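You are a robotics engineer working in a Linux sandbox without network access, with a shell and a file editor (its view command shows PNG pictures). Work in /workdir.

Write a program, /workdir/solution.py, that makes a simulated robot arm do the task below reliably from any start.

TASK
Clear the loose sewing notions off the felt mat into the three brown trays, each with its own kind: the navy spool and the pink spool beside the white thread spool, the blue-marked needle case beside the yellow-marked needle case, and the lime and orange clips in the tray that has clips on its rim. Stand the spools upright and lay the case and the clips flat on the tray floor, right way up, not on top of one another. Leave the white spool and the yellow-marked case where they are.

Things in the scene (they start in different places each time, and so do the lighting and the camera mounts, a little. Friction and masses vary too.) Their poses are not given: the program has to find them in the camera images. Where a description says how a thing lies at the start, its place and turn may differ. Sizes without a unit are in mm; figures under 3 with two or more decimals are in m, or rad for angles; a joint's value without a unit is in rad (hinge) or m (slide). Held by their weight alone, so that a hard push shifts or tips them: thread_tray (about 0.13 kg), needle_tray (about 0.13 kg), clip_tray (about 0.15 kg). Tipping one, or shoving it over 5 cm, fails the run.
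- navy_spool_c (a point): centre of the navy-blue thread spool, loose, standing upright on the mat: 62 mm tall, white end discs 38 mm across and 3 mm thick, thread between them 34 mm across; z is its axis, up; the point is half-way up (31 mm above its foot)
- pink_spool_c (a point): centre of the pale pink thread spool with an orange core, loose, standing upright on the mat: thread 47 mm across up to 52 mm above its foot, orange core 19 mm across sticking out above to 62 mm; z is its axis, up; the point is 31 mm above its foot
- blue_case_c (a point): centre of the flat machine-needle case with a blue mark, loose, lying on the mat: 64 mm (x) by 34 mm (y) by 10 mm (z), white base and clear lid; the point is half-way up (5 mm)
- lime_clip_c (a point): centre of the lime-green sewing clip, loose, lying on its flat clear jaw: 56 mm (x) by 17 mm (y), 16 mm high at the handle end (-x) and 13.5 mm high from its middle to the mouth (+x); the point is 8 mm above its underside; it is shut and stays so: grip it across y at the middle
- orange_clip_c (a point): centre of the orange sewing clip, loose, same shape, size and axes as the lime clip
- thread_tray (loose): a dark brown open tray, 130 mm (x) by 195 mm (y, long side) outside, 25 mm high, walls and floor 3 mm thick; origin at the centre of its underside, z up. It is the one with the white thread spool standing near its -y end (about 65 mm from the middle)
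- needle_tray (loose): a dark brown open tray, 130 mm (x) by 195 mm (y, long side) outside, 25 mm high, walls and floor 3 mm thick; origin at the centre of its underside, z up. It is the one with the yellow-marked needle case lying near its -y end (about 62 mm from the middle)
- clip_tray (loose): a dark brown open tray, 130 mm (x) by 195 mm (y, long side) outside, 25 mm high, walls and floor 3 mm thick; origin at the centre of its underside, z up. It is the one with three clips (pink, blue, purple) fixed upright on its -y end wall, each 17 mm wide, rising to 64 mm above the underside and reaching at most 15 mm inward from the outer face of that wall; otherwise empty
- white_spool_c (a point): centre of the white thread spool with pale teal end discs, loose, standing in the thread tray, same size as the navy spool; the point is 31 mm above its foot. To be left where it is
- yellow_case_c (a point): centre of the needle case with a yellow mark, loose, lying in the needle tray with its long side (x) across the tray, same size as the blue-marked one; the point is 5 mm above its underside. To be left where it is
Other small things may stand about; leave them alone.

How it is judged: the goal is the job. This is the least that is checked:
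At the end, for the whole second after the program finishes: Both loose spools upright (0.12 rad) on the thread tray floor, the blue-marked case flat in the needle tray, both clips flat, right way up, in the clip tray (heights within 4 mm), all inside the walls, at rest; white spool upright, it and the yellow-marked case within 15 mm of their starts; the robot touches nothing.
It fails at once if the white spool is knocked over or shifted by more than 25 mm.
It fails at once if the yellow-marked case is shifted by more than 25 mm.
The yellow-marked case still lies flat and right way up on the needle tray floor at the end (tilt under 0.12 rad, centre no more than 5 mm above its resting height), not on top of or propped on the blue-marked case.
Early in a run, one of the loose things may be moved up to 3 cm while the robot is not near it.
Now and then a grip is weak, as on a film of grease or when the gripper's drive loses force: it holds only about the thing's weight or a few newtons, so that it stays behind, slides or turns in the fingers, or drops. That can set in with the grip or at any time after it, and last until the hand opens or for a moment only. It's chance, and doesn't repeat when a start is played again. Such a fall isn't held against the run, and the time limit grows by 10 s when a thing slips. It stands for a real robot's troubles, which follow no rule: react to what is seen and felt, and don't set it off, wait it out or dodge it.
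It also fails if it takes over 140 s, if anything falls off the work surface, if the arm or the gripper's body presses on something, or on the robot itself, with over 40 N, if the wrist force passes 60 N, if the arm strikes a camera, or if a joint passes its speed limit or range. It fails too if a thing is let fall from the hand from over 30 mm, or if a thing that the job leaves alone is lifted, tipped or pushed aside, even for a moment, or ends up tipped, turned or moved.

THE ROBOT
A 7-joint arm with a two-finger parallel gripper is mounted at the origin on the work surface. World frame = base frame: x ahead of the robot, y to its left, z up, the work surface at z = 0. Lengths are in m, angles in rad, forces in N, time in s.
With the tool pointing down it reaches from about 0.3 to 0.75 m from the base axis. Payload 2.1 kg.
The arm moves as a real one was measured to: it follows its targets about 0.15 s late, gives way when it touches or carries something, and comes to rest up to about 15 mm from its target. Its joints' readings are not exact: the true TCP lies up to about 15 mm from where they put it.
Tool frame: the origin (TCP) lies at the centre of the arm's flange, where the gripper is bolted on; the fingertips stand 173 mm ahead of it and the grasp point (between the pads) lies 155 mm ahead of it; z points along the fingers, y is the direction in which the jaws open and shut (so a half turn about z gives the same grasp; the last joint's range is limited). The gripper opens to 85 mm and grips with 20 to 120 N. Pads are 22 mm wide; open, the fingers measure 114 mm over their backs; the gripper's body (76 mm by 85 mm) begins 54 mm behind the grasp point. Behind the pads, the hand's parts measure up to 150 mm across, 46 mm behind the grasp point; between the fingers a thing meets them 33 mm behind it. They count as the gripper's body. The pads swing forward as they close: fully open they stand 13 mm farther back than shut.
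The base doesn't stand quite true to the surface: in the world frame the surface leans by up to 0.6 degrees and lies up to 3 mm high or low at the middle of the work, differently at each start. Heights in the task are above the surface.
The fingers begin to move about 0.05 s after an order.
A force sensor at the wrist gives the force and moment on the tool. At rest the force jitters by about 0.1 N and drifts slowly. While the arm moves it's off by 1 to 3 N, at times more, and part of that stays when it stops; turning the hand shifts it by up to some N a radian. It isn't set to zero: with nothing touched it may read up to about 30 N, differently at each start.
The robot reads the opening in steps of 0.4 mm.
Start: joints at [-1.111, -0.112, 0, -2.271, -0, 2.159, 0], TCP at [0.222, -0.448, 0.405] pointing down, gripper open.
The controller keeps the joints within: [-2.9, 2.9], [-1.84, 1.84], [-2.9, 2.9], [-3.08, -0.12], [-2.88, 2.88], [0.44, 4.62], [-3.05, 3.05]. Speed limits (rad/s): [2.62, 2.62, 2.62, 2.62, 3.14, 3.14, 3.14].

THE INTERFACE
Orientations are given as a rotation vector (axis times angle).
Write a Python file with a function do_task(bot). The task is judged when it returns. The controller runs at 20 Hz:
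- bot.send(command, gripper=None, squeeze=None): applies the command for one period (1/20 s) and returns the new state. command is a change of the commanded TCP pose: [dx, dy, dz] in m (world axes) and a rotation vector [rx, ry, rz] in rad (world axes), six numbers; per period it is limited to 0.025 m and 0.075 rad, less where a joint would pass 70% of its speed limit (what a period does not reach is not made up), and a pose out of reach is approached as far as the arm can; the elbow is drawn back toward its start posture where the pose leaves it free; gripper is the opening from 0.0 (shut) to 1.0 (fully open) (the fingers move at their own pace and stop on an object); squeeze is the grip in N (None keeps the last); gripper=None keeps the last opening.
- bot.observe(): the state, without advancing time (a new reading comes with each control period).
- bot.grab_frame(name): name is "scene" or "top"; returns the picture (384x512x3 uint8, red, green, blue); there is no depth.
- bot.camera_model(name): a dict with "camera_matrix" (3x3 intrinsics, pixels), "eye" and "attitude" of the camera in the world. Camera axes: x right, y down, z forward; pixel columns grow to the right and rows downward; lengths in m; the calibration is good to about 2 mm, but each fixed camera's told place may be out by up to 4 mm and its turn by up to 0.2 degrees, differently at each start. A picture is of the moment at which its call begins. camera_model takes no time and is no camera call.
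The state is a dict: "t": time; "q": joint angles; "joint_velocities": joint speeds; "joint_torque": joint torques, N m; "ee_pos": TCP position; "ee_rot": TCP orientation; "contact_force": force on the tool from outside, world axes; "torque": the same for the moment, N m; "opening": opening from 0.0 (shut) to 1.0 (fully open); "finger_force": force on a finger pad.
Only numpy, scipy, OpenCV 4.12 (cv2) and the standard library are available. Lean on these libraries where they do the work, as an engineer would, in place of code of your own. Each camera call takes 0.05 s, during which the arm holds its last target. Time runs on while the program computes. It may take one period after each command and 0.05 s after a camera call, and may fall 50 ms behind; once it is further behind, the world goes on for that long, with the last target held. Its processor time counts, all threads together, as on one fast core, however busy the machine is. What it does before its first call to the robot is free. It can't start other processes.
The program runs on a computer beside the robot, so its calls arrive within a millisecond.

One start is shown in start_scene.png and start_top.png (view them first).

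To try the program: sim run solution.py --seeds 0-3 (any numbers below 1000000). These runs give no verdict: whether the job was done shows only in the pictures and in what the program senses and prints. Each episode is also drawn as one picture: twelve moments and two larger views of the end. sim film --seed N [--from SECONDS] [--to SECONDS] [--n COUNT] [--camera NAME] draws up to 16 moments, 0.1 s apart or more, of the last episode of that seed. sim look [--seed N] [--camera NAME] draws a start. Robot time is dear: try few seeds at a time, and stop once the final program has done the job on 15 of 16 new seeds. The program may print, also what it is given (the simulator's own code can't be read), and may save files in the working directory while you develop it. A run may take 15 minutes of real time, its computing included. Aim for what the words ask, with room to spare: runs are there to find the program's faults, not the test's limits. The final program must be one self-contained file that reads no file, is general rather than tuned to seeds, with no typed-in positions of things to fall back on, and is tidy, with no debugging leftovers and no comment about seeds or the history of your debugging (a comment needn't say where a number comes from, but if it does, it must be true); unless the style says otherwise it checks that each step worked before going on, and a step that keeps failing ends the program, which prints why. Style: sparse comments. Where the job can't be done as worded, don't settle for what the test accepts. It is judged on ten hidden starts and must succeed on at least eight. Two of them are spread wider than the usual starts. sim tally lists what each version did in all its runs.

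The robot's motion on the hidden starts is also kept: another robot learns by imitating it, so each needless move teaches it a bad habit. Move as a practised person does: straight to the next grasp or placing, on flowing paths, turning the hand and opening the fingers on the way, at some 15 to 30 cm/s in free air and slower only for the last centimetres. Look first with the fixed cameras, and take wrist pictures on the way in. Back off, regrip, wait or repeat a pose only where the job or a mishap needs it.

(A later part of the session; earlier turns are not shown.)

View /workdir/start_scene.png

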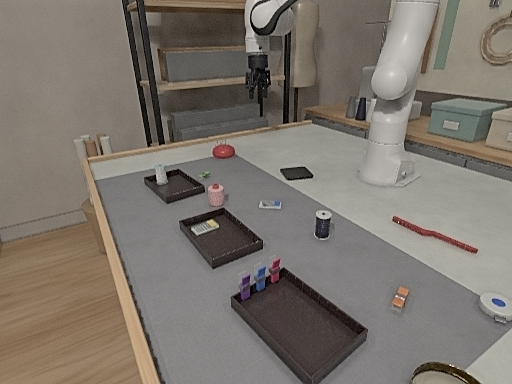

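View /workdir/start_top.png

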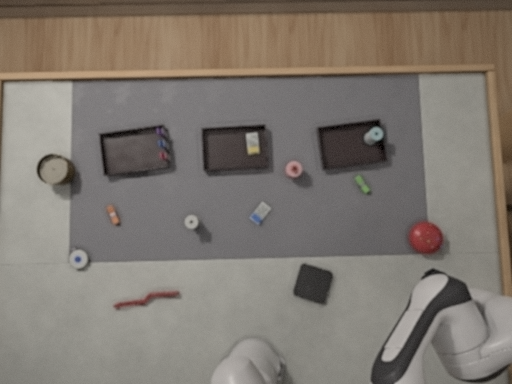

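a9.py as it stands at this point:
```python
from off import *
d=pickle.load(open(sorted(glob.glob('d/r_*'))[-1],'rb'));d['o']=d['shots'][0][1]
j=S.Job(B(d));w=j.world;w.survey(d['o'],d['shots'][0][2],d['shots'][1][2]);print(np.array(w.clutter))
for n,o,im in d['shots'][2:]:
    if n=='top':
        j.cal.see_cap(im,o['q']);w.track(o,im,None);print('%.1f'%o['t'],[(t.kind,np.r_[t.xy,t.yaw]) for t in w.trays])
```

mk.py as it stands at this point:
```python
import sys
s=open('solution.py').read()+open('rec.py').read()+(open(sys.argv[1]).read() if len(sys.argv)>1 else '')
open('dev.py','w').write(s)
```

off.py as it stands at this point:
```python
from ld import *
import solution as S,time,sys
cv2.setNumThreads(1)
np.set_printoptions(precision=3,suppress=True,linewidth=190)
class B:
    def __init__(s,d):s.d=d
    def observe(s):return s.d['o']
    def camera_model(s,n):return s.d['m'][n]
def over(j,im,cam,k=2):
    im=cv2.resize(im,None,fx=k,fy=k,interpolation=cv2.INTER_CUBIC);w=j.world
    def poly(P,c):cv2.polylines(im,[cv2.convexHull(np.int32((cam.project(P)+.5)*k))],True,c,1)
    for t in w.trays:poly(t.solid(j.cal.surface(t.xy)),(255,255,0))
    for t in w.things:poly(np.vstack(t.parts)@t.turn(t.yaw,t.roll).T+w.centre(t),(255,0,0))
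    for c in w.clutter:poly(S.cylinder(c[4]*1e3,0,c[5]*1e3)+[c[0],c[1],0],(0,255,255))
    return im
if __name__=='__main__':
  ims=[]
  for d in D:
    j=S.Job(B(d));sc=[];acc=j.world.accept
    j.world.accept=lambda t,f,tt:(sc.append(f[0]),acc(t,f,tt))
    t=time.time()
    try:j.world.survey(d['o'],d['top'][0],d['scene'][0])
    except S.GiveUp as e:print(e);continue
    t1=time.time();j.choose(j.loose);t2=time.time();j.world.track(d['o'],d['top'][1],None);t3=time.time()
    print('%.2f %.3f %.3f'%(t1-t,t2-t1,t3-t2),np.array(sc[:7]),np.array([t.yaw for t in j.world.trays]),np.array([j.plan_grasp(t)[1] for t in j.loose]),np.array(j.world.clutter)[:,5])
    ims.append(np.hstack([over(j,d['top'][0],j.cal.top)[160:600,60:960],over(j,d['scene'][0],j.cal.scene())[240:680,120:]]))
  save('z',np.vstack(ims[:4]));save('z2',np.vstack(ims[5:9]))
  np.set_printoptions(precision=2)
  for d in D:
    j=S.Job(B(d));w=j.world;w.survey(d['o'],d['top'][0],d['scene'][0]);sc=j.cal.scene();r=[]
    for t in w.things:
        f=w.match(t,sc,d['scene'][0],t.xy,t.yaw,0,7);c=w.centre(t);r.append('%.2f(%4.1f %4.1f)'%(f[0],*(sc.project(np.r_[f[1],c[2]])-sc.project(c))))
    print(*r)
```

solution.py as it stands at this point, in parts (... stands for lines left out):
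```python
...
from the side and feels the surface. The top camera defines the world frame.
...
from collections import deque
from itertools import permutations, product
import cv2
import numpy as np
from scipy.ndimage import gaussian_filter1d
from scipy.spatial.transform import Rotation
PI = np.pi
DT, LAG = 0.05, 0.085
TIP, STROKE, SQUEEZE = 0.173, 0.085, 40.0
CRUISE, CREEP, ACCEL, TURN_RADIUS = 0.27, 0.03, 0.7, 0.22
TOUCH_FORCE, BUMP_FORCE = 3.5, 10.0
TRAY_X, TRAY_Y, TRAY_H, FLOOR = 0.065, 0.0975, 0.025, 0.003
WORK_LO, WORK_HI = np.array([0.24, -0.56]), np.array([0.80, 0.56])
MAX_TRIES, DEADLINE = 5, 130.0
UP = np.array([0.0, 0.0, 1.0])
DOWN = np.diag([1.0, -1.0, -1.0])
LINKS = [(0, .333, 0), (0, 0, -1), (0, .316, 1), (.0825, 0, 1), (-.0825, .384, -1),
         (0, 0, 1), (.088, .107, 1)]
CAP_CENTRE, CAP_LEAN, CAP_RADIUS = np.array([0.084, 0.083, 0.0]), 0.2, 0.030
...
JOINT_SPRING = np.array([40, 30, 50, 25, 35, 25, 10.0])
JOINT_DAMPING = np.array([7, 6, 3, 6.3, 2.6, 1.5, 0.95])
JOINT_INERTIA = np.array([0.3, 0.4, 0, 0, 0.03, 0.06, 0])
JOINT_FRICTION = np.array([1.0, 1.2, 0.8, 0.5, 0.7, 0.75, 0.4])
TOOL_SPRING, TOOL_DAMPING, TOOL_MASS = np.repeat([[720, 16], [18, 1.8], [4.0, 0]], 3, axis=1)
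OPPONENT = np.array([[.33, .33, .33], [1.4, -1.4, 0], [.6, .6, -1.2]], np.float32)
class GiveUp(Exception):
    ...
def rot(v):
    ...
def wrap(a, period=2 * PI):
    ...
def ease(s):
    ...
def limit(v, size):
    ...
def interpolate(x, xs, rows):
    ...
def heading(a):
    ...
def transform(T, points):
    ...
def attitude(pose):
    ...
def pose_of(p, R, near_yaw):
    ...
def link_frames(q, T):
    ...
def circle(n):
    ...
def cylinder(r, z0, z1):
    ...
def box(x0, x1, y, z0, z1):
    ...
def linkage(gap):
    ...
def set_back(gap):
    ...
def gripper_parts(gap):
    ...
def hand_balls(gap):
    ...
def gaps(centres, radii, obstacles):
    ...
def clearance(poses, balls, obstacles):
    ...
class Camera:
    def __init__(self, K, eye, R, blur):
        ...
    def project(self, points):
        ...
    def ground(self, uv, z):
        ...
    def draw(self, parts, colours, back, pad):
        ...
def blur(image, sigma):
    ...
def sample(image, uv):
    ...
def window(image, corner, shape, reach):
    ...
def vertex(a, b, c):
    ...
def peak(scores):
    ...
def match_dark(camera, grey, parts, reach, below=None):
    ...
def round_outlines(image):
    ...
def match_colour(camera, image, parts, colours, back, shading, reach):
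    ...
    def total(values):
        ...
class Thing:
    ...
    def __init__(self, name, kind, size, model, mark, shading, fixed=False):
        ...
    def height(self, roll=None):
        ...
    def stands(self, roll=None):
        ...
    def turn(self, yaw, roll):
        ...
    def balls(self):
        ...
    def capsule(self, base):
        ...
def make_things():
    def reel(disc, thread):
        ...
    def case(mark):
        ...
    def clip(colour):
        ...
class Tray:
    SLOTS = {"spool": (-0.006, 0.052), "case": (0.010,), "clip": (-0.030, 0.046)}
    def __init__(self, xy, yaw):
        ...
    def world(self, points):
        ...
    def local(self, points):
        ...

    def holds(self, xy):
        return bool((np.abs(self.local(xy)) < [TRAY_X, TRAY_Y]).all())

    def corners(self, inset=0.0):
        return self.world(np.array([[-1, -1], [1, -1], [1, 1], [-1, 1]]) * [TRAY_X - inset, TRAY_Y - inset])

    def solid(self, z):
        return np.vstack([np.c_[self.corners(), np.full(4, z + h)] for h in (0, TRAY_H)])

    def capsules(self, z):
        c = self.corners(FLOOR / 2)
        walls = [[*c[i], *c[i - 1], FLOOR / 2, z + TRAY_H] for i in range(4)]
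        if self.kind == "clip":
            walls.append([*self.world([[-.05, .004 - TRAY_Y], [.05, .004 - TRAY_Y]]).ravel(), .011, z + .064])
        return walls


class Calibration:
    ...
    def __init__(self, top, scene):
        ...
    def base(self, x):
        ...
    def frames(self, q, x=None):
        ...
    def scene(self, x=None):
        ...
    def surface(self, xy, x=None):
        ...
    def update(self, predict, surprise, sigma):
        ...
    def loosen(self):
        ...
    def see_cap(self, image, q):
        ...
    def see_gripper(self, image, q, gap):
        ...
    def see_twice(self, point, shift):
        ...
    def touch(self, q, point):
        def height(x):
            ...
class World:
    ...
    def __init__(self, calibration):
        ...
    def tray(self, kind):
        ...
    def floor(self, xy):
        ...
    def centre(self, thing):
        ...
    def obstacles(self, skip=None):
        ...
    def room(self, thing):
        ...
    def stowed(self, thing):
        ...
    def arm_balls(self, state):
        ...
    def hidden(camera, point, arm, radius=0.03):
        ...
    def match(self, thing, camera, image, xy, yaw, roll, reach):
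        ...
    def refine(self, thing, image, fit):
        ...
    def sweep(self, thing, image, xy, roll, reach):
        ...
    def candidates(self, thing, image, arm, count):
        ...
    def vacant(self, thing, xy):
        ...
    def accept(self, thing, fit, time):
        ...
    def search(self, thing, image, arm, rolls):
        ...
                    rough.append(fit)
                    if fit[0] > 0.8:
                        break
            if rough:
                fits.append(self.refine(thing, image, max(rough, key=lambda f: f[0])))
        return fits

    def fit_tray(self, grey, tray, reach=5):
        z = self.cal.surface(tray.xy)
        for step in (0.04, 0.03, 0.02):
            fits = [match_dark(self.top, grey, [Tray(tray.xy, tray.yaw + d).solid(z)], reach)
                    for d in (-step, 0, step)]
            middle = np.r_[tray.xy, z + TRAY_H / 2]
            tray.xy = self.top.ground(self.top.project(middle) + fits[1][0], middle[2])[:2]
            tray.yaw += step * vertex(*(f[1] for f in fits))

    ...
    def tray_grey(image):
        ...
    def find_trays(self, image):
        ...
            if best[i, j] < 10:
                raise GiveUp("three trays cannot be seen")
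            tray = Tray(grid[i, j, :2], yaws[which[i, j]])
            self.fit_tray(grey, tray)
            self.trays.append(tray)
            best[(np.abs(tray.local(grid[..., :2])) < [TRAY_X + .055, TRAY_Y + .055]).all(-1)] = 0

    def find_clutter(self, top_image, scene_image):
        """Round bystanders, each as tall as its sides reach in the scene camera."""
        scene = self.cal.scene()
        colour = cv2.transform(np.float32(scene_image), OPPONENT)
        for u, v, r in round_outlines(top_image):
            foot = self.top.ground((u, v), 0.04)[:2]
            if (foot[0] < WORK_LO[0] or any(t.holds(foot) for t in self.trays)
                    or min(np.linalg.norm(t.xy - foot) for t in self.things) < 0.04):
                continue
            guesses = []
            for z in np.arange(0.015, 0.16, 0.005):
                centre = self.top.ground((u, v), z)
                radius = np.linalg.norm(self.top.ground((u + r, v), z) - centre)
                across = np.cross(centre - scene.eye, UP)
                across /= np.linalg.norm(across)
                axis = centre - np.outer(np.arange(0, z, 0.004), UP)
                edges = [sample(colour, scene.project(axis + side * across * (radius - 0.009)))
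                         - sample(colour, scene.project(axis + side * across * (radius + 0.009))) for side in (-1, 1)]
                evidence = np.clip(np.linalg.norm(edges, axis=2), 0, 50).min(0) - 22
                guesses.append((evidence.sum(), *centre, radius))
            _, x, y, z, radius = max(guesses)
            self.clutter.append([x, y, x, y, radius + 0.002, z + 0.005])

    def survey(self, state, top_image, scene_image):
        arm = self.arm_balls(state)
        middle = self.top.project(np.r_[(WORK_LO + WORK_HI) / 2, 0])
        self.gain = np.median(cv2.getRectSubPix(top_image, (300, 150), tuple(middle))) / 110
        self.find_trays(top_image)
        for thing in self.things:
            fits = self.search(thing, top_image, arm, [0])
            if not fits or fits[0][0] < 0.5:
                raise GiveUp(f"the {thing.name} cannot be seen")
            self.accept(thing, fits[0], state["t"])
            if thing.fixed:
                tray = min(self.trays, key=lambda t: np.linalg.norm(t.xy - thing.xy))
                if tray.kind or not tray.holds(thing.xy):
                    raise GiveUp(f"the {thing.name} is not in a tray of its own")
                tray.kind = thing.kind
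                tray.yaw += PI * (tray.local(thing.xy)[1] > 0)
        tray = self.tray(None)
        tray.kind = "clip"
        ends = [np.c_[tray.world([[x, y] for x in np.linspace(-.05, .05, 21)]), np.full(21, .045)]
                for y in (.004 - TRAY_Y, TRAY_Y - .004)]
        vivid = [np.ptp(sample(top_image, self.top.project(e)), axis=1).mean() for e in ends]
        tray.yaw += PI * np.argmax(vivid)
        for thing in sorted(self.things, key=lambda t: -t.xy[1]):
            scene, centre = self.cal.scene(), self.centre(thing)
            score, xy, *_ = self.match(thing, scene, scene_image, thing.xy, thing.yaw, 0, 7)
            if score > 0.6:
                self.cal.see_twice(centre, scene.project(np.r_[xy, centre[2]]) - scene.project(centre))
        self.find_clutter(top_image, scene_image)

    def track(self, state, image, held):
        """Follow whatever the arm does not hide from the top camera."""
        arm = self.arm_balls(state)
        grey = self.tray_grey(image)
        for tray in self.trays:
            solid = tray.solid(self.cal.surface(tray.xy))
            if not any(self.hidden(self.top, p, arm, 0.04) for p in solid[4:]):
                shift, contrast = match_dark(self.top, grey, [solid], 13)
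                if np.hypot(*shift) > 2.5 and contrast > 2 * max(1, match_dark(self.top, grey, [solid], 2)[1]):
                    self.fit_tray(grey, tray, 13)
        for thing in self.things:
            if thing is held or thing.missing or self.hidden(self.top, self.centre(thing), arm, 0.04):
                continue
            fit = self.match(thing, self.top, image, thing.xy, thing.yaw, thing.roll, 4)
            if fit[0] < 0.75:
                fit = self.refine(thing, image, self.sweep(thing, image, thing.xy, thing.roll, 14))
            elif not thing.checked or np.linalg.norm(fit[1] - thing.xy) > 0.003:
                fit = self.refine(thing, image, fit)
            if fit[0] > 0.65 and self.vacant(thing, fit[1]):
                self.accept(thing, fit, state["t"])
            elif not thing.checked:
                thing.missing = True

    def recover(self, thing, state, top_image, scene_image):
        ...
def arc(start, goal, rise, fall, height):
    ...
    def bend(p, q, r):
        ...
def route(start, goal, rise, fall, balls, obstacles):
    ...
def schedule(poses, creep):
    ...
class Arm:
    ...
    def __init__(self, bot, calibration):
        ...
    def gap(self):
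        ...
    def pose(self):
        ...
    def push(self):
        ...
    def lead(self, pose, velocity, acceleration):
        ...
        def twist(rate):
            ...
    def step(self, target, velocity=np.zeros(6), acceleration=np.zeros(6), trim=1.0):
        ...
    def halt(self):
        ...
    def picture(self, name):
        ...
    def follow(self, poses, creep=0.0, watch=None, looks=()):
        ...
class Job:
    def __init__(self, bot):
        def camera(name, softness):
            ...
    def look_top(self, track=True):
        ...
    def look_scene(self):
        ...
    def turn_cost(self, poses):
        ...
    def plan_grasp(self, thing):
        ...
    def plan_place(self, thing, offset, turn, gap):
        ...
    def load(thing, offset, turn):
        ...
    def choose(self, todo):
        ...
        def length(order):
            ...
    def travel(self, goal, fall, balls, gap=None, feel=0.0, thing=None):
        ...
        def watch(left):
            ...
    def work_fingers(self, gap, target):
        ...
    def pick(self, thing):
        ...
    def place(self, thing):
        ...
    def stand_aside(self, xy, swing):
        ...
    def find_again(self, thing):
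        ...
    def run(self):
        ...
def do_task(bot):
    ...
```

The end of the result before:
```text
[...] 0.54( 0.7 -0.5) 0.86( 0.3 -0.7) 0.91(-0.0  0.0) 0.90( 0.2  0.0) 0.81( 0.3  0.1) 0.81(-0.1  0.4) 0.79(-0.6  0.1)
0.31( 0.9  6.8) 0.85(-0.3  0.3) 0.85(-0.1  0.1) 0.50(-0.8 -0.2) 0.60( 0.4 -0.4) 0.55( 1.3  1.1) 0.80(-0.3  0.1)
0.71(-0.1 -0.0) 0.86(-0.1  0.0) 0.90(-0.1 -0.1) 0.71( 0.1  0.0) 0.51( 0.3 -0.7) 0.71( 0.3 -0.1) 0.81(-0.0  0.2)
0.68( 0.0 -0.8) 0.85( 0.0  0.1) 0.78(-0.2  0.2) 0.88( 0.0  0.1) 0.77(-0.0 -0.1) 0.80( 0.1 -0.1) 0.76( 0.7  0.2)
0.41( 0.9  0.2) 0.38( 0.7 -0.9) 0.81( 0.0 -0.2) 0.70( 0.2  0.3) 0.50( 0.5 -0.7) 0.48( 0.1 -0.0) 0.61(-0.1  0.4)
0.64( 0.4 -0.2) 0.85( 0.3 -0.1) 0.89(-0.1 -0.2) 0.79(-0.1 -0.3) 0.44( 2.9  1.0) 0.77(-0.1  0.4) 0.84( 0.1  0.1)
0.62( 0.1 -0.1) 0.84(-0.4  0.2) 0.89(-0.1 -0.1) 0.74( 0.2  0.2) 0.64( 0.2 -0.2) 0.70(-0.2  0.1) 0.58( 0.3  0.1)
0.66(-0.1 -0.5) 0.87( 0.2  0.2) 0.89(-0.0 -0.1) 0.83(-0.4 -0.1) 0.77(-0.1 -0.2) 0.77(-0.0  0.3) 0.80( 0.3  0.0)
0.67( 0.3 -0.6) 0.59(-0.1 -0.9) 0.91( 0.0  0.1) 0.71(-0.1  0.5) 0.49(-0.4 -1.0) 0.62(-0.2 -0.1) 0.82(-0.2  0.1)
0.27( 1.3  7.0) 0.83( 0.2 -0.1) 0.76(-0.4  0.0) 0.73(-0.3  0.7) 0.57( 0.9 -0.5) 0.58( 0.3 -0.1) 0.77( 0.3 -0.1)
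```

```bash
cd /workdir; cat > p.py <<'E'
exec(open('p1.py').read())
a=s.index("    def fit_tray");b=s.index("    def find_clutter")
s=s[:a]+'''    def outline_scores(self, grey, tray, moves):
        """How sharply the picture darkens into all four sides of the tray, for each (dx, dy, turn)."""
        corners, z = tray.corners(), self.cal.surface(tray.xy)
        points = []
        for a, b in zip(corners, np.roll(corners, -1, axis=0)):
            out = np.array([b[1] - a[1], a[0] - b[0]]) / np.linalg.norm(b - a)
            edge = z + TRAY_H * (out @ (self.top.eye[:2] - a) < 0)
            points += [np.c_[np.linspace(a, b, 12)[1:-1] + d * out - tray.xy, np.full(10, edge)]
                       for d in (0.005, -0.003)]
        turns = Rotation.from_rotvec(moves * UP).as_matrix()
        points = np.vstack(points) @ turns.transpose(0, 2, 1) + (np.r_[tray.xy, 0] + moves * [1, 1, 0])[:, None]
        values = sample(grey, self.top.project(points)).reshape(-1, 4, 2, 10)
        return np.sqrt(np.maximum((values[:, :, 0] - values[:, :, 1]).mean(2), 0)).mean(1)

    def fit_tray(self, grey, xy, yaw):
        tray = Tray(xy, yaw)
        for step in (0.003, 0.001):
            moves = np.array(list(product(range(-3, 4), repeat=3))) * [step, step, 8 * step]
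            scores = self.outline_scores(grey, tray, moves)
            move = moves[scores.argmax()]
            tray = Tray(tray.xy + move[:2], tray.yaw + move[2])
        return scores.max(), tray

    @staticmethod
    def tray_grey(image):
        return np.log(np.float32(np.clip(image[..., 1], 20, 110)))

    def find_trays(self, image):
        cell, grey = 0.005, self.tray_grey(image)
        half_x, half_y = round(TRAY_X / cell), round(TRAY_Y / cell)
        steps = np.arange(-130, 131) * cell
        square = np.stack(np.meshgrid(steps, steps, [0.0], indexing="ij"), -1)[:, :, 0]
        spots = []
        for yaw in np.arange(-PI / 2, PI / 2, PI / 24):
            grid = square @ rot(UP * yaw).T + [*(WORK_LO + WORK_HI) / 2, TRAY_H / 2]
            plan, score = sample(grey, self.top.project(grid)), 0
            for axis, half, size in ((0, half_x, (2 * half_y - 5, 2)), (1, half_y, (2, 2 * half_x - 5))):
                strips = cv2.blur(plan, size)
                for side in (-1, 1):
                    rise = np.roll(strips, -side * (half + 2), axis) - np.roll(strips, -side * (half - 1), axis)
                    score = score + np.sqrt(np.clip(rise, 0, 0.8))
            score *= ((WORK_LO < grid[..., :2]) & (grid[..., :2] < WORK_HI)).all(-1)
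            tops = (score == cv2.dilate(score, np.ones((15, 15), np.uint8))) & (score > 1.8)
            spots += [(s, *p[:2], yaw) for s, p in zip(score[tops], grid[tops])]
        for _, x, y, yaw in sorted(spots, reverse=True):
            if len(self.trays) < 3 and all(np.linalg.norm(t.xy - [x, y]) > 1.8 * TRAY_X for t in self.trays):
                self.trays.append(self.fit_tray(grey, np.array([x, y]), yaw)[1])
        if len(self.trays) < 3:
            raise GiveUp("three trays cannot be seen")

    def track_tray(self, grey, tray):
        moves = np.array(list(product(range(-8, 9), range(-8, 9), [0]))) * 0.004
        scores = self.outline_scores(grey, tray, moves)
        if scores.max() > max(0.5, 1.5 * scores[np.abs(moves).max(1) < 0.005].max()):
            moved = self.fit_tray(grey, tray.xy + moves[scores.argmax(), :2], tray.yaw)[1]
            tray.xy, tray.yaw = moved.xy, moved.yaw

'''+s[b:]
a=s.index("            solid = tray.solid(self.cal");b=s.index("        for thing in self.things:\n            if thing is held")
s=s[:a]+'''            if not any(self.hidden(self.top, np.r_[c, TRAY_H], arm, 0.04) for c in tray.corners()):
                self.track_tray(grey, tray)
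'''+s[b:]
a=s.index("    def solid(");b=s.index("    def capsules")
s=s[:a]+s[b:]
open('solution.py','w').write(s)
E
python3 p.py; python3 - <<'E'
s=open('/workdir/off.py').read()
s=s[:s.index("  save('z',np.vstack(ims[:4]))")]+"  save('z',np.vstack([np.hstack([i[:330,130:830] for i in ims[k:k+2]]) for k in range(0,len(ims)-1,2)]))\n"
s=s.replace("poly(t.solid(j.cal.surface(t.xy)),","poly(np.c_[t.corners(),np.full(4,.025)],")
open('/workdir/off.py','w').write(s)
E
python3 off.py; python3 a9.py | cut -c1-160|tail -2
```

View /workdir/pics/z.png

```text
1.66 0.039 0.055 [0.938 0.949 0.888 0.935 0.918 0.898 0.919] [ 0.147 -0.016 -0.016] [0.065 0.016 0.054 0.086 0.055] [0.085 0.03  0.035 0.12 ]
1.53 0.036 0.063 [0.929 0.954 0.926 0.933 0.921 0.914 0.9  ] [-0.147 -0.179  0.059] [0.042 0.052 0.088 0.021 0.1  ] [0.05 0.05 0.02 0.13]
1.80 0.035 0.054 [0.939 0.957 0.904 0.944 0.928 0.906 0.797] [-0.147 -0.139 -0.107] [0.028 0.068 0.109 0.017 0.054] [0.065 0.02  0.02  0.035 0.12 ]
1.53 0.044 0.057 [0.919 0.952 0.945 0.91  0.937 0.901 0.875] [-0.115 -0.072 -0.067] [0.051 0.085 0.017 0.017 0.042] [0.02 0.02 0.04]
1.48 0.033 0.054 [0.921 0.913 0.934 0.911 0.923 0.838 0.927] [ 0.024 -0.016 -0.107] [0.027 0.023 0.1   0.046 0.023] [0.085 0.03  0.02  0.11 ]
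1.44 0.036 0.057 [0.908 0.95  0.941 0.877 0.913 0.911 0.925] [-0.091 -0.147 -0.096] [0.042 0.055 0.042 0.019 0.022] [0.06  0.02  0.045 0.115]
1.44 0.034 0.051 [0.946 0.946 0.954 0.947 0.933 0.879 0.919] [-0.024 -0.048  0.131] [0.026 0.066 0.078 0.083 0.017] [0.075 0.03  0.11  0.065]
1.54 0.038 0.056 [0.883 0.918 0.92  0.901 0.94  0.904 0.937] [-0.099 -0.048  0.091] [0.048 0.021 0.073 0.014 0.029] [0.08  0.02  0.02  0.03  0.115]
1.52 0.035 0.052 [0.891 0.954 0.879 0.952 0.939 0.904 0.913] [ 0.016  0.091 -0.131] [0.11  0.065 0.079 0.053 0.063] [0.07 0.02 0.03 0.13]
1.47 0.039 0.050 [0.919 0.954 0.897 0.87  0.916 0.905 0.936] [ 0.075  0.107 -0.099] [0.05  0.023 0.013 0.027 0.015] [0.05  0.035 0.03  0.13 ]
1.54 0.036 0.052 [0.945 0.96  0.903 0.925 0.909 0.907 0.911] [ 0.099 -0.072 -0.131] [0.071 0.085 0.013 0.004 0.06 ] [0.085 0.03  0.045 0.135]
1.58 0.032 0.056 [0.844 0.953 0.938 0.682 0.906 0.916 0.924] [-0.155  0.099 -0.067] [0.072 0.04  0.042 0.042 0.05 ] [0.045 0.03  0.04  0.125]
1.50 0.050 0.064 [0.942 0.946 0.927 0.94  0.86  0.885 0.88 ] [ 0.    -0.123 -0.099] [0.068 0.103 0.058 0.03  0.038] [0.02  0.02  0.02  0.135]
1.98 0.036 0.054 [0.935 0.963 0.767 0.94  0.875 0.828 0.904] [-0.131 -0.219  0.056] [0.026 0.036 0.089 0.072 0.018] [0.08 0.02 0.05 0.13]
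25.9 [('spool', array([0.509, 0.044, 0.147])), ('case', array([ 0.712,  0.133, -0.016])), ('clip', array([ 0.682, -0.149, -0.016]))]
26.5 [('spool', array([0.509, 0.044, 0.147])), ('case', array([ 0.712,  0.133, -0.016])), ('clip', array([ 0.682, -0.149, -0.016]))]
```

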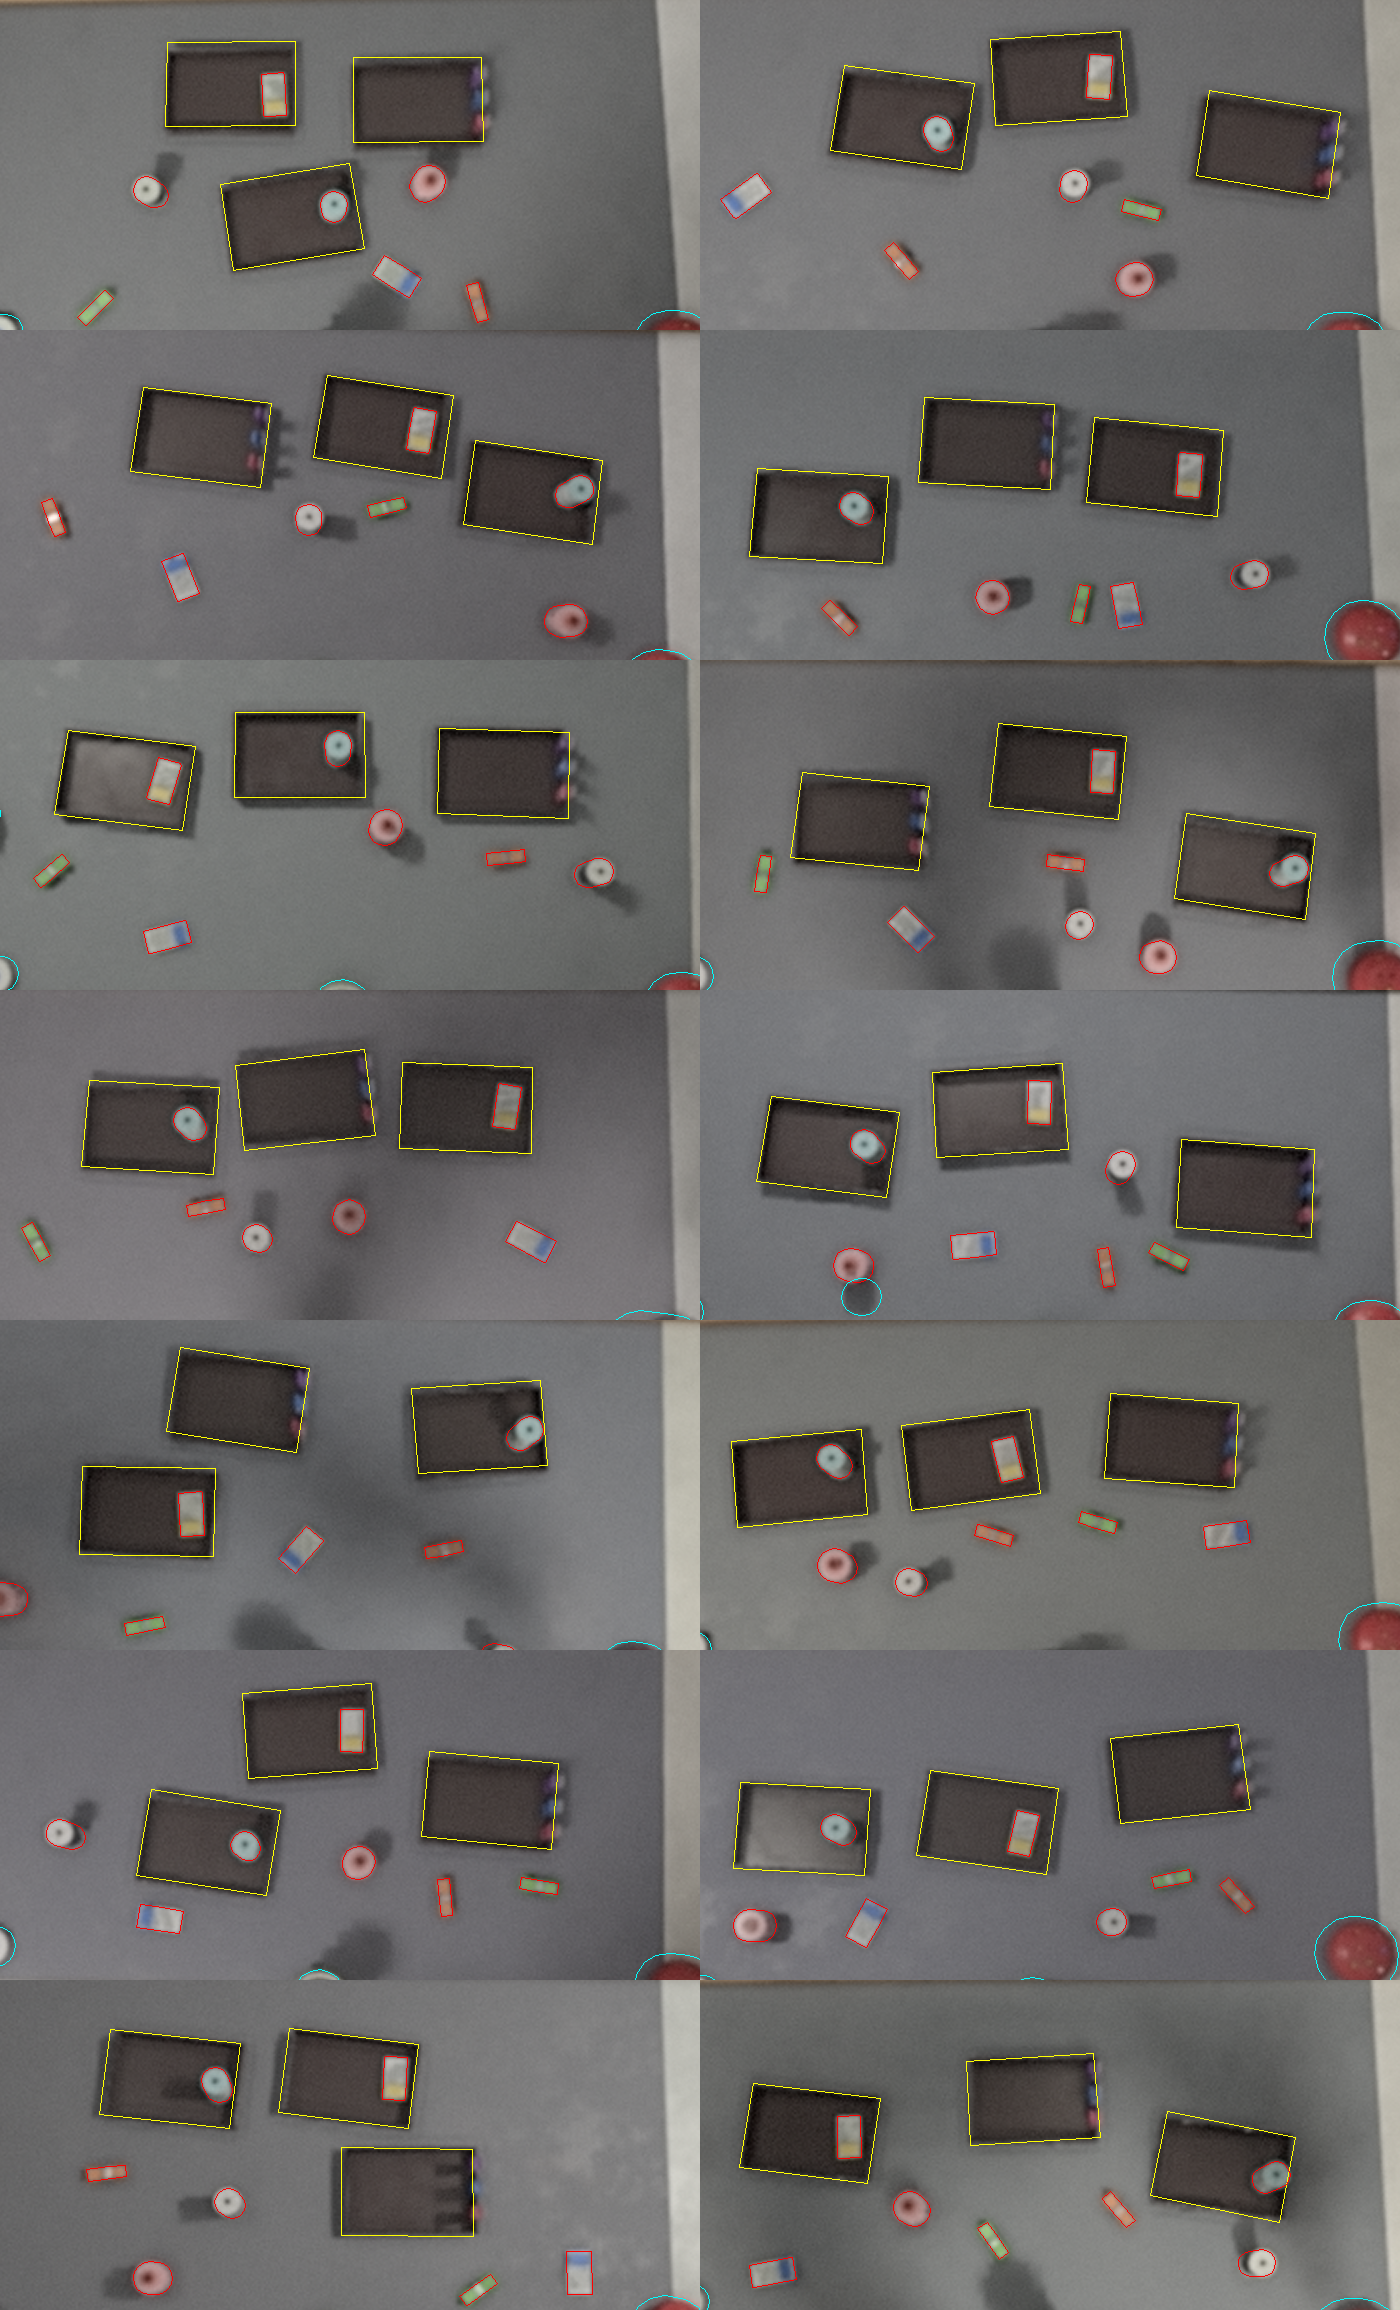

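```bash
cd /workdir; cat > a10.py <<'E'
from off import *
R=[pickle.load(open(f,'rb')) for f in sorted(glob.glob('d/r_*'))]
J=[]
for d in R:
    d['o']=d['shots'][0][1];j=S.Job(B(d));j.world.survey(d['o'],d['shots'][0][2],d['shots'][1][2]);J.append(j)
J2=[]
for d in D:
    j=S.Job(B(d));j.world.survey(d['o'],d['top'][0],d['scene'][0]);J2.append(j)
for k,lo,hi in ((0,20,110),(2,20,110),(4,20,110),(8,20,110),(4,20,80),(4,35,110)):
    def G(im):
        f=np.float32(im);return np.log(np.clip(f[...,1],lo,hi))-k*(f[...,0]-f[...,1])/(f[...,1]+20)
    out=[]
    for d,j in zip(R,J):
        w=j.world
        for t in w.trays:
            v=[]
            for n,o,im in d['shots']:
                if n=='top' and not any(w.hidden(w.top,np.r_[c,.025],w.arm_balls(o),.04) for c in t.corners()):
                    u=w.fit_tray(G(im),t.xy,t.yaw)[1];v.append(np.r_[u.xy,u.yaw])
            out.append(np.std(v,0))
    rel=[]
    for d,j in zip(D,J2):
        w=j.world;t=w.tray('case');u=w.fit_tray(G(d['top'][0]),t.xy,t.yaw)[1];rel.append(np.r_[u.local(w.things[1].xy),S.wrap(w.things[1].yaw-u.yaw,np.pi)])
        t=w.tray('spool');u=w.fit_tray(G(d['top'][0]),t.xy,t.yaw)[1];rel[-1]=np.r_[rel[-1],u.local(w.things[0].xy)]
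    print(k,lo,hi,np.mean(out,0)*1e3,np.mean(rel,0)*1e3,np.std(rel,0)*1e3)
E
python3 a10.py
```

```text
0 20 110 [ 2.462  1.357 19.629] [  2.606 -60.397  -8.586   1.292 -60.674] [ 7.932  5.271 93.363  9.583  5.111]
2 20 110 [ 2.445  1.378 19.398] [  2.774 -60.242  -8.014   1.576 -60.668] [ 7.781  5.115 94.345  9.197  4.939]
4 20 110 [ 2.274  1.325 18.314] [  2.919 -60.254  -6.871   1.754 -60.678] [ 7.509  5.123 95.265  9.253  4.942]
8 20 110 [ 2.132  1.318 19.735] [  3.041 -60.465  -7.443   1.836 -60.73 ] [ 7.533  5.104 94.791  9.073  4.904]
4 20 80 [ 2.028  1.504 23.293] [  2.799 -60.266  -6.3     2.019 -60.392] [ 7.417  5.316 93.543  9.906  5.187]
4 35 110 [ 2.099  1.126 15.447] [  2.782 -60.798  -7.443   1.205 -60.941] [ 7.284  4.59  94.268  9.549  4.318]
```

```bash
cd /workdir; cat > p.py <<'E'
exec(open('p1.py').read())
rep("""        return np.log(np.float32(np.clip(image[..., 1], 20, 110)))
""","""        \"\"\"Low where the picture is dark or brown.\"\"\"
        red, green, _ = cv2.split(np.float32(image))
        return np.log(np.clip(green, 30, 110)) - 3 * np.clip((red - green) / (green + 20), -0.1, 0.15)
""")
rep("""            if (foot[0] < WORK_LO[0] or any(t.holds(foot) for t in self.trays)
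""","""            shadow = sample(top_image, np.array([u, v]) + (r - 1) * circle(16)).max() < 120 * self.gain
            if (shadow or foot[0] < WORK_LO[0] or any(t.holds(foot) for t in self.trays)
""")
open('solution.py','w').write(s)
E
python3 p.py; python3 off.py | cut -c70-; python3 mk.py; sim run dev.py --seeds 2-5
```

```text
 0.147 -0.008] [0.065 0.02  0.054 0.086 0.055] [0.085 0.03  0.035 0.12 ]
-0.139  0.056] [0.042 0.052 0.088 0.021 0.099] [0.05 0.05 0.02 0.13]
-0.139 -0.051] [0.032 0.068 0.112 0.018 0.054] [0.065 0.02  0.02  0.035 0.12 ]
-0.088 -0.072] [0.052 0.085 0.017 0.017 0.041] [0.02 0.02 0.04]
 0.024 -0.107] [0.029 0.023 0.1   0.046 0.024] [0.085 0.03  0.02  0.11 ]
-0.155 -0.096] [0.042 0.054 0.041 0.019 0.022] [0.06  0.02  0.045 0.115]
-0.048  0.131] [0.026 0.066 0.077 0.083 0.017] [0.075 0.03  0.11  0.065]
-0.099  0.091] [0.048 0.057 0.074 0.015 0.029] [0.08  0.02  0.03  0.115]
 0.091 -0.091] [0.11  0.065 0.079 0.053 0.063] [0.07 0.02 0.03 0.13]
-0.107  0.096] [0.05  0.023 0.017 0.027 0.018] [0.05  0.035 0.03  0.13 ]
 0.099 -0.131] [0.071 0.085 0.018 0.005 0.06 ] [0.085 0.03  0.135]
-0.155 -0.067] [0.072 0.04  0.042 0.042 0.05 ] [0.045 0.03  0.04  0.125]
-0.123 -0.099] [0.068 0.103 0.058 0.03  0.038] [0.02  0.02  0.02  0.135]
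-0.195  0.064] [0.029 0.037 0.089 0.072 0.016] [0.08 0.02 0.05 0.13]
seed 2: ran (32.3 s, 0.55 s of it while the program computed)
  peaks (forces smoothed over 0.04 s; joint_speed as a share of its limit): {'wrist_N': 12.93, 'joint_speed': 0.45}
  printed:
       travel None [ 2.   0.5  1.2  0.2 -2.6  2.6]
    3.0 pick pink spool True roll 0 gap 46.0 err [ 0.3 -1.2] z 17.3
       travel contact [ 0.4  0.3 -4.1  0.5 -1.5 -3.8]
    5.5 place pink spool True
       travel contact [-0.1  0.7 -8.4  2.6  0.4  0.6]
    8.2 pick lime clip True roll 0 gap 15.7 err [4.5 0.4] z 0.1
       9.2 saw pink spool score 0.93 roll 0 moved [ 3.2 -2.1] turned 0.00
       travel contact [-3.4 -4.1 52.6 -0.4  8.1 -0.6]
    10.2 place lime clip True
       11.5 saw lime clip score 0.73 roll 0 moved [-10.3   9.8] turned -0.07
       travel contact [ 0.8 -1.  -2.4 -4.1 -3.3  1.4]
    14.0 pick orange clip True roll 0 gap 15.7 err [4.1 0.5] z 0.6
       travel contact [ 0.5 -1.1 -2.8 -7.9 -2.9  1.6]
    16.7 place orange clip True
       travel contact [ 0.7 -0.  -3.2  0.9  0.2 -4.3]
    19.6 pick blue case True roll 0 gap 32.8 err [4.1 2.3] z -0.4
       20.4 saw orange clip score 0.91 roll 0 moved [2.2 1.6] turned -0.02
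       travel contact [-0.3  1.  -1.3  4.9 -0.4 -0.5]
    22.6 place blue case True
       travel None [ 2.3 -0.5 -0.4 -3.  -3.3  4.3]
    25.1 pick navy spool True roll 0 gap 33.1 err [ 2.3 -0.3] z 16.5
       travel contact [ 0.1  1.2 -4.5  6.9 -2.6 -1.2]
    28.4 place navy spool True
       30.9 saw navy spool score 0.93 roll 0 moved [ 2.3 -2.5] turned 0.00
       30.9 saw blue case score 0.94 roll 0 moved [1.  2.9] turned 0.00
    all five notions are in their trays
seed 3: ran (31.82 s, 0.47 s of it while the program computed)
  peaks (forces smoothed over 0.04 s; joint_speed as a share of its limit): {'wrist_N': 14.38, 'joint_speed': 0.49}
  printed:
       travel None [ 1.5  0.4  1.7 -1.1 -1.4  0.1]
    3.2 pick navy spool True roll 0 gap 33.1 err [ 0.2 -1.2] z 19.0
       travel contact [-0.5 -1.6 -2.8 -2.9 -0.2 -2.8]
    6.7 place navy spool True
       7.9 saw navy spool score 0.95 roll 0 moved [ 0.2 -2.9] turned 0.00
       travel contact [ 0.   1.1 -6.9  1.7 -0.7  0.6]
    9.9 pick blue case True roll 0 gap 32.8 err [4.2 0.9] z -0.2
       travel contact [ 0.2 -1.3 -1.7 -5.2 -4.5 -0.1]
    12.8 place blue case True
       travel contact [-0.4 -0.9 -0.6 -0.  -0.1 -1.6]
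    15.1 pick lime clip True roll 0 gap 15.7 err [1.6 0.8] z 0.9
       17.2 saw blue case score 0.88 roll 0 moved [2.5 2.8] turned 0.01
       travel contact [-0.2  1.2 -3.5  6.1 -1.3  1.9]
    19.4 place lime clip True
       travel contact [ 0.9  0.4 -2.9  0.7 -0.  -1.9]
    21.6 pick orange clip True roll 0 gap 15.7 err [ 5.  -1.3] z 0.3
       travel contact [-1.2  0.8  1.3 -0.7  1.6 -0.7]
    23.4 place orange clip True
       travel None [ 2.2 -0.9  0.2 -1.1 -4.3  1.6]
    25.8 pick pink spool True roll 0 gap 46.0 err [ 2.  -0.6] z 15.9
       26.3 saw lime clip score 0.90 roll 0 moved [ 4.6 -0.7] turned 0.03
       travel contact [-0.1  0.8 -2.6  3.4 -0.  -5.3]
    28.0 place pink spool True
       30.4 saw pink spool score 0.89 roll 0 moved [3.6 2.2] turned 0.00
       30.4 saw orange clip score 0.91 roll 0 moved [1.5 0.2] turned -0.02
    all five notions are in their trays
seed 4: ran (43.6 s, 0.4 s of it while the program computed)
  peaks (forces smoothed over 0.04 s; joint_speed as a share of its limit): {'wrist_N': 22.16, 'joint_speed': 0.45}
  printed:
       travel None [ 1.3  0.7  0.   0.2 -2.   1.4]
    3.2 pick pink spool True roll 0 gap 46.0 err [ 0.8 -0.4] z 16.8
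       travel contact [-0.5  0.1 -6.3 -2.4 -0.7 -1.9]
    5.5 place pink spool True
       travel contact [ 0.4  0.9 -7.   3.1  0.1  0.4]
    8.4 pick orange clip True roll 0 gap 15.7 err [2.9 0.9] z 0.8
       8.9 saw pink spool score 0.93 roll 0 moved [-2.4 -2.5] turned 0.00
       9.5 saw navy spool score 0.94 roll 0 moved [-8.2 15.3] turned 0.00
       travel contact [ 0.8 -0.3 -7.8 -3.5 -2.6 -1.5]
    11.4 place orange clip True
       12.8 saw orange clip score 0.92 roll 0 moved [-0.5  1.1] turned -0.04
       travel contact [ 0.3 -0.9 -4.7 -6.8 -3.9  1.7]
    14.7 pick lime clip True roll 0 gap 15.7 err [4.1 2.1] z 0.3
       travel lost [  -81.7    97.4    26.5    -2.8     3.8 -1544.7]
    the lime clip slipped out of the fingers
    15.1 place lime clip False
       17.4 saw lime clip score 0.92 roll 0 moved [-1.2  3.3] turned 0.06
       travel contact [-0.7 -0.1 -2.2 -1.7  0.8 -1. ]
    20.4 pick lime clip True roll 0 gap 15.7 err [3.  1.7] z 0.7
       travel lost [  -85.5   100.8    26.3    -3.6     4.4 -1490.3]
    the lime clip slipped out of the fingers
    20.9 place lime clip False
       23.2 saw lime clip score 0.92 roll 0 moved [-0.3  3.1] turned 0.04
       travel contact [-0.6  0.1 -2.3 -0.7  2.  -3.8]
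    26.1 pick lime clip True roll 0 gap 15.7 err [2.8 1.9] z 0.7
       travel contact [-1.1 -1.5 -2.8 -3.7  3.   3.6]
    28.7 place lime clip True
       travel contact [ 0.3 -0.1 -1.2 -0.9  1.4 -1. ]
    31.1 pick blue case True roll 0 gap 32.8 err [3.3 2.1] z -0.2
       31.9 saw lime clip score 0.91 roll 0 moved [-0.7  1.9] turned -0.01
       travel contact [-1.2  0.5 -2.2  1.5  1.4  3.1]
    34.0 place blue case True
       travel None [ 1.4 -0.7 -1.3 -2.5  0.6 -0.1]
    36.8 pick navy spool True roll 0 gap 33.1 err [ 1.4 -0.4] z 16.4
       37.5 saw blue case score 0.92 roll 0 moved [-2.4  2.2] turned 0.00
       travel contact [-0.1  0.4 -3.6  4.8 -2.3  2.1]
    39.9 place navy spool True
       42.2 saw navy spool score 0.93 roll 0 moved [-0.7 -3.2] turned 0.00
    all five notions are in their trays
seed 5: ran (34.28 s, 0.48 s of it while the program computed)
  peaks (forces smoothed over 0.04 s; joint_speed as a share of its limit): {'wrist_N': 24.41, 'joint_speed': 0.42}
  printed:
       travel None [ 1.9 -0.4  1.2 -0.2 -0.5  1.6]
    3.1 pick navy spool True roll 0 gap 33.1 err [ 0.2 -0.7] z 19.6
       5.6 saw lime clip score 0.91 roll 0 moved [ 18.8 -14.2] turned 0.00
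       travel contact [ 0.2 -1.4 -6.3 -7.1 -5.5 -0.9]
    7.3 place navy spool True
       travel contact [ 1.1 -0.4 -5.2 -2.5 -3.3  1.9]
    10.9 pick orange clip True roll 0 gap 15.7 err [ 3.4 -1.3] z 1.0
       12.2 saw navy spool score 0.94 roll 0 moved [-0.9 -2.2] turned 0.00
       travel contact [ 0.1 -0.  -5.6  1.7 -0.5 -0.9]
    14.0 place orange clip True
       15.5 saw orange clip score 0.92 roll 0 moved [-2.2  2.8] turned -0.04
       travel contact [ 1.  -0.6 -3.8  1.3 -1.2 -0.9]
    17.3 pick blue case True roll 0 gap 32.8 err [-4.2 -2.1] z 0.0
       travel contact [ 0.1 -0.  -2.7 -0.8 -1.2  2.7]
    19.5 place blue case True
       travel contact [-0.2 -0.6 -1.7 -0.9  1.2 -2. ]
    21.8 pick lime clip True roll 0 gap 15.7 err [ 2.7 -0.9] z 1.2
       22.9 saw blue case score 0.94 roll 0 moved [3.2 2.5] turned -0.01
       travel contact [-0.7 -1.2 -5.3 -7.8 -0.7 -0.9]
    25.1 place lime clip True
       travel None [ 1.4 -0.5 -1.4 -0.4  0.5 -3.4]
    27.9 pick pink spool True roll 0 gap 46.0 err [ 1.5 -0.2] z 15.2
       28.8 saw lime clip score 0.92 roll 0 moved [-1.6  4.4] turned 0.00
       travel contact [-0.2 -0.7 -5.2 -3.6 -2.  -2.9]
    30.5 place pink spool True
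       32.9 saw pink spool score 0.85 roll 0 moved [-0.2  4.1] turned 0.00
    all five notions are in their trays
seed 2 drawn, picture: /workdir/pics/film_21_2.png
seed 3 drawn, picture: /workdir/pics/film_21_3.png
seed 4 drawn, picture: /workdir/pics/film_21_4.png
seed 5 drawn, picture: /workdir/pics/film_21_5.png
4 run
```

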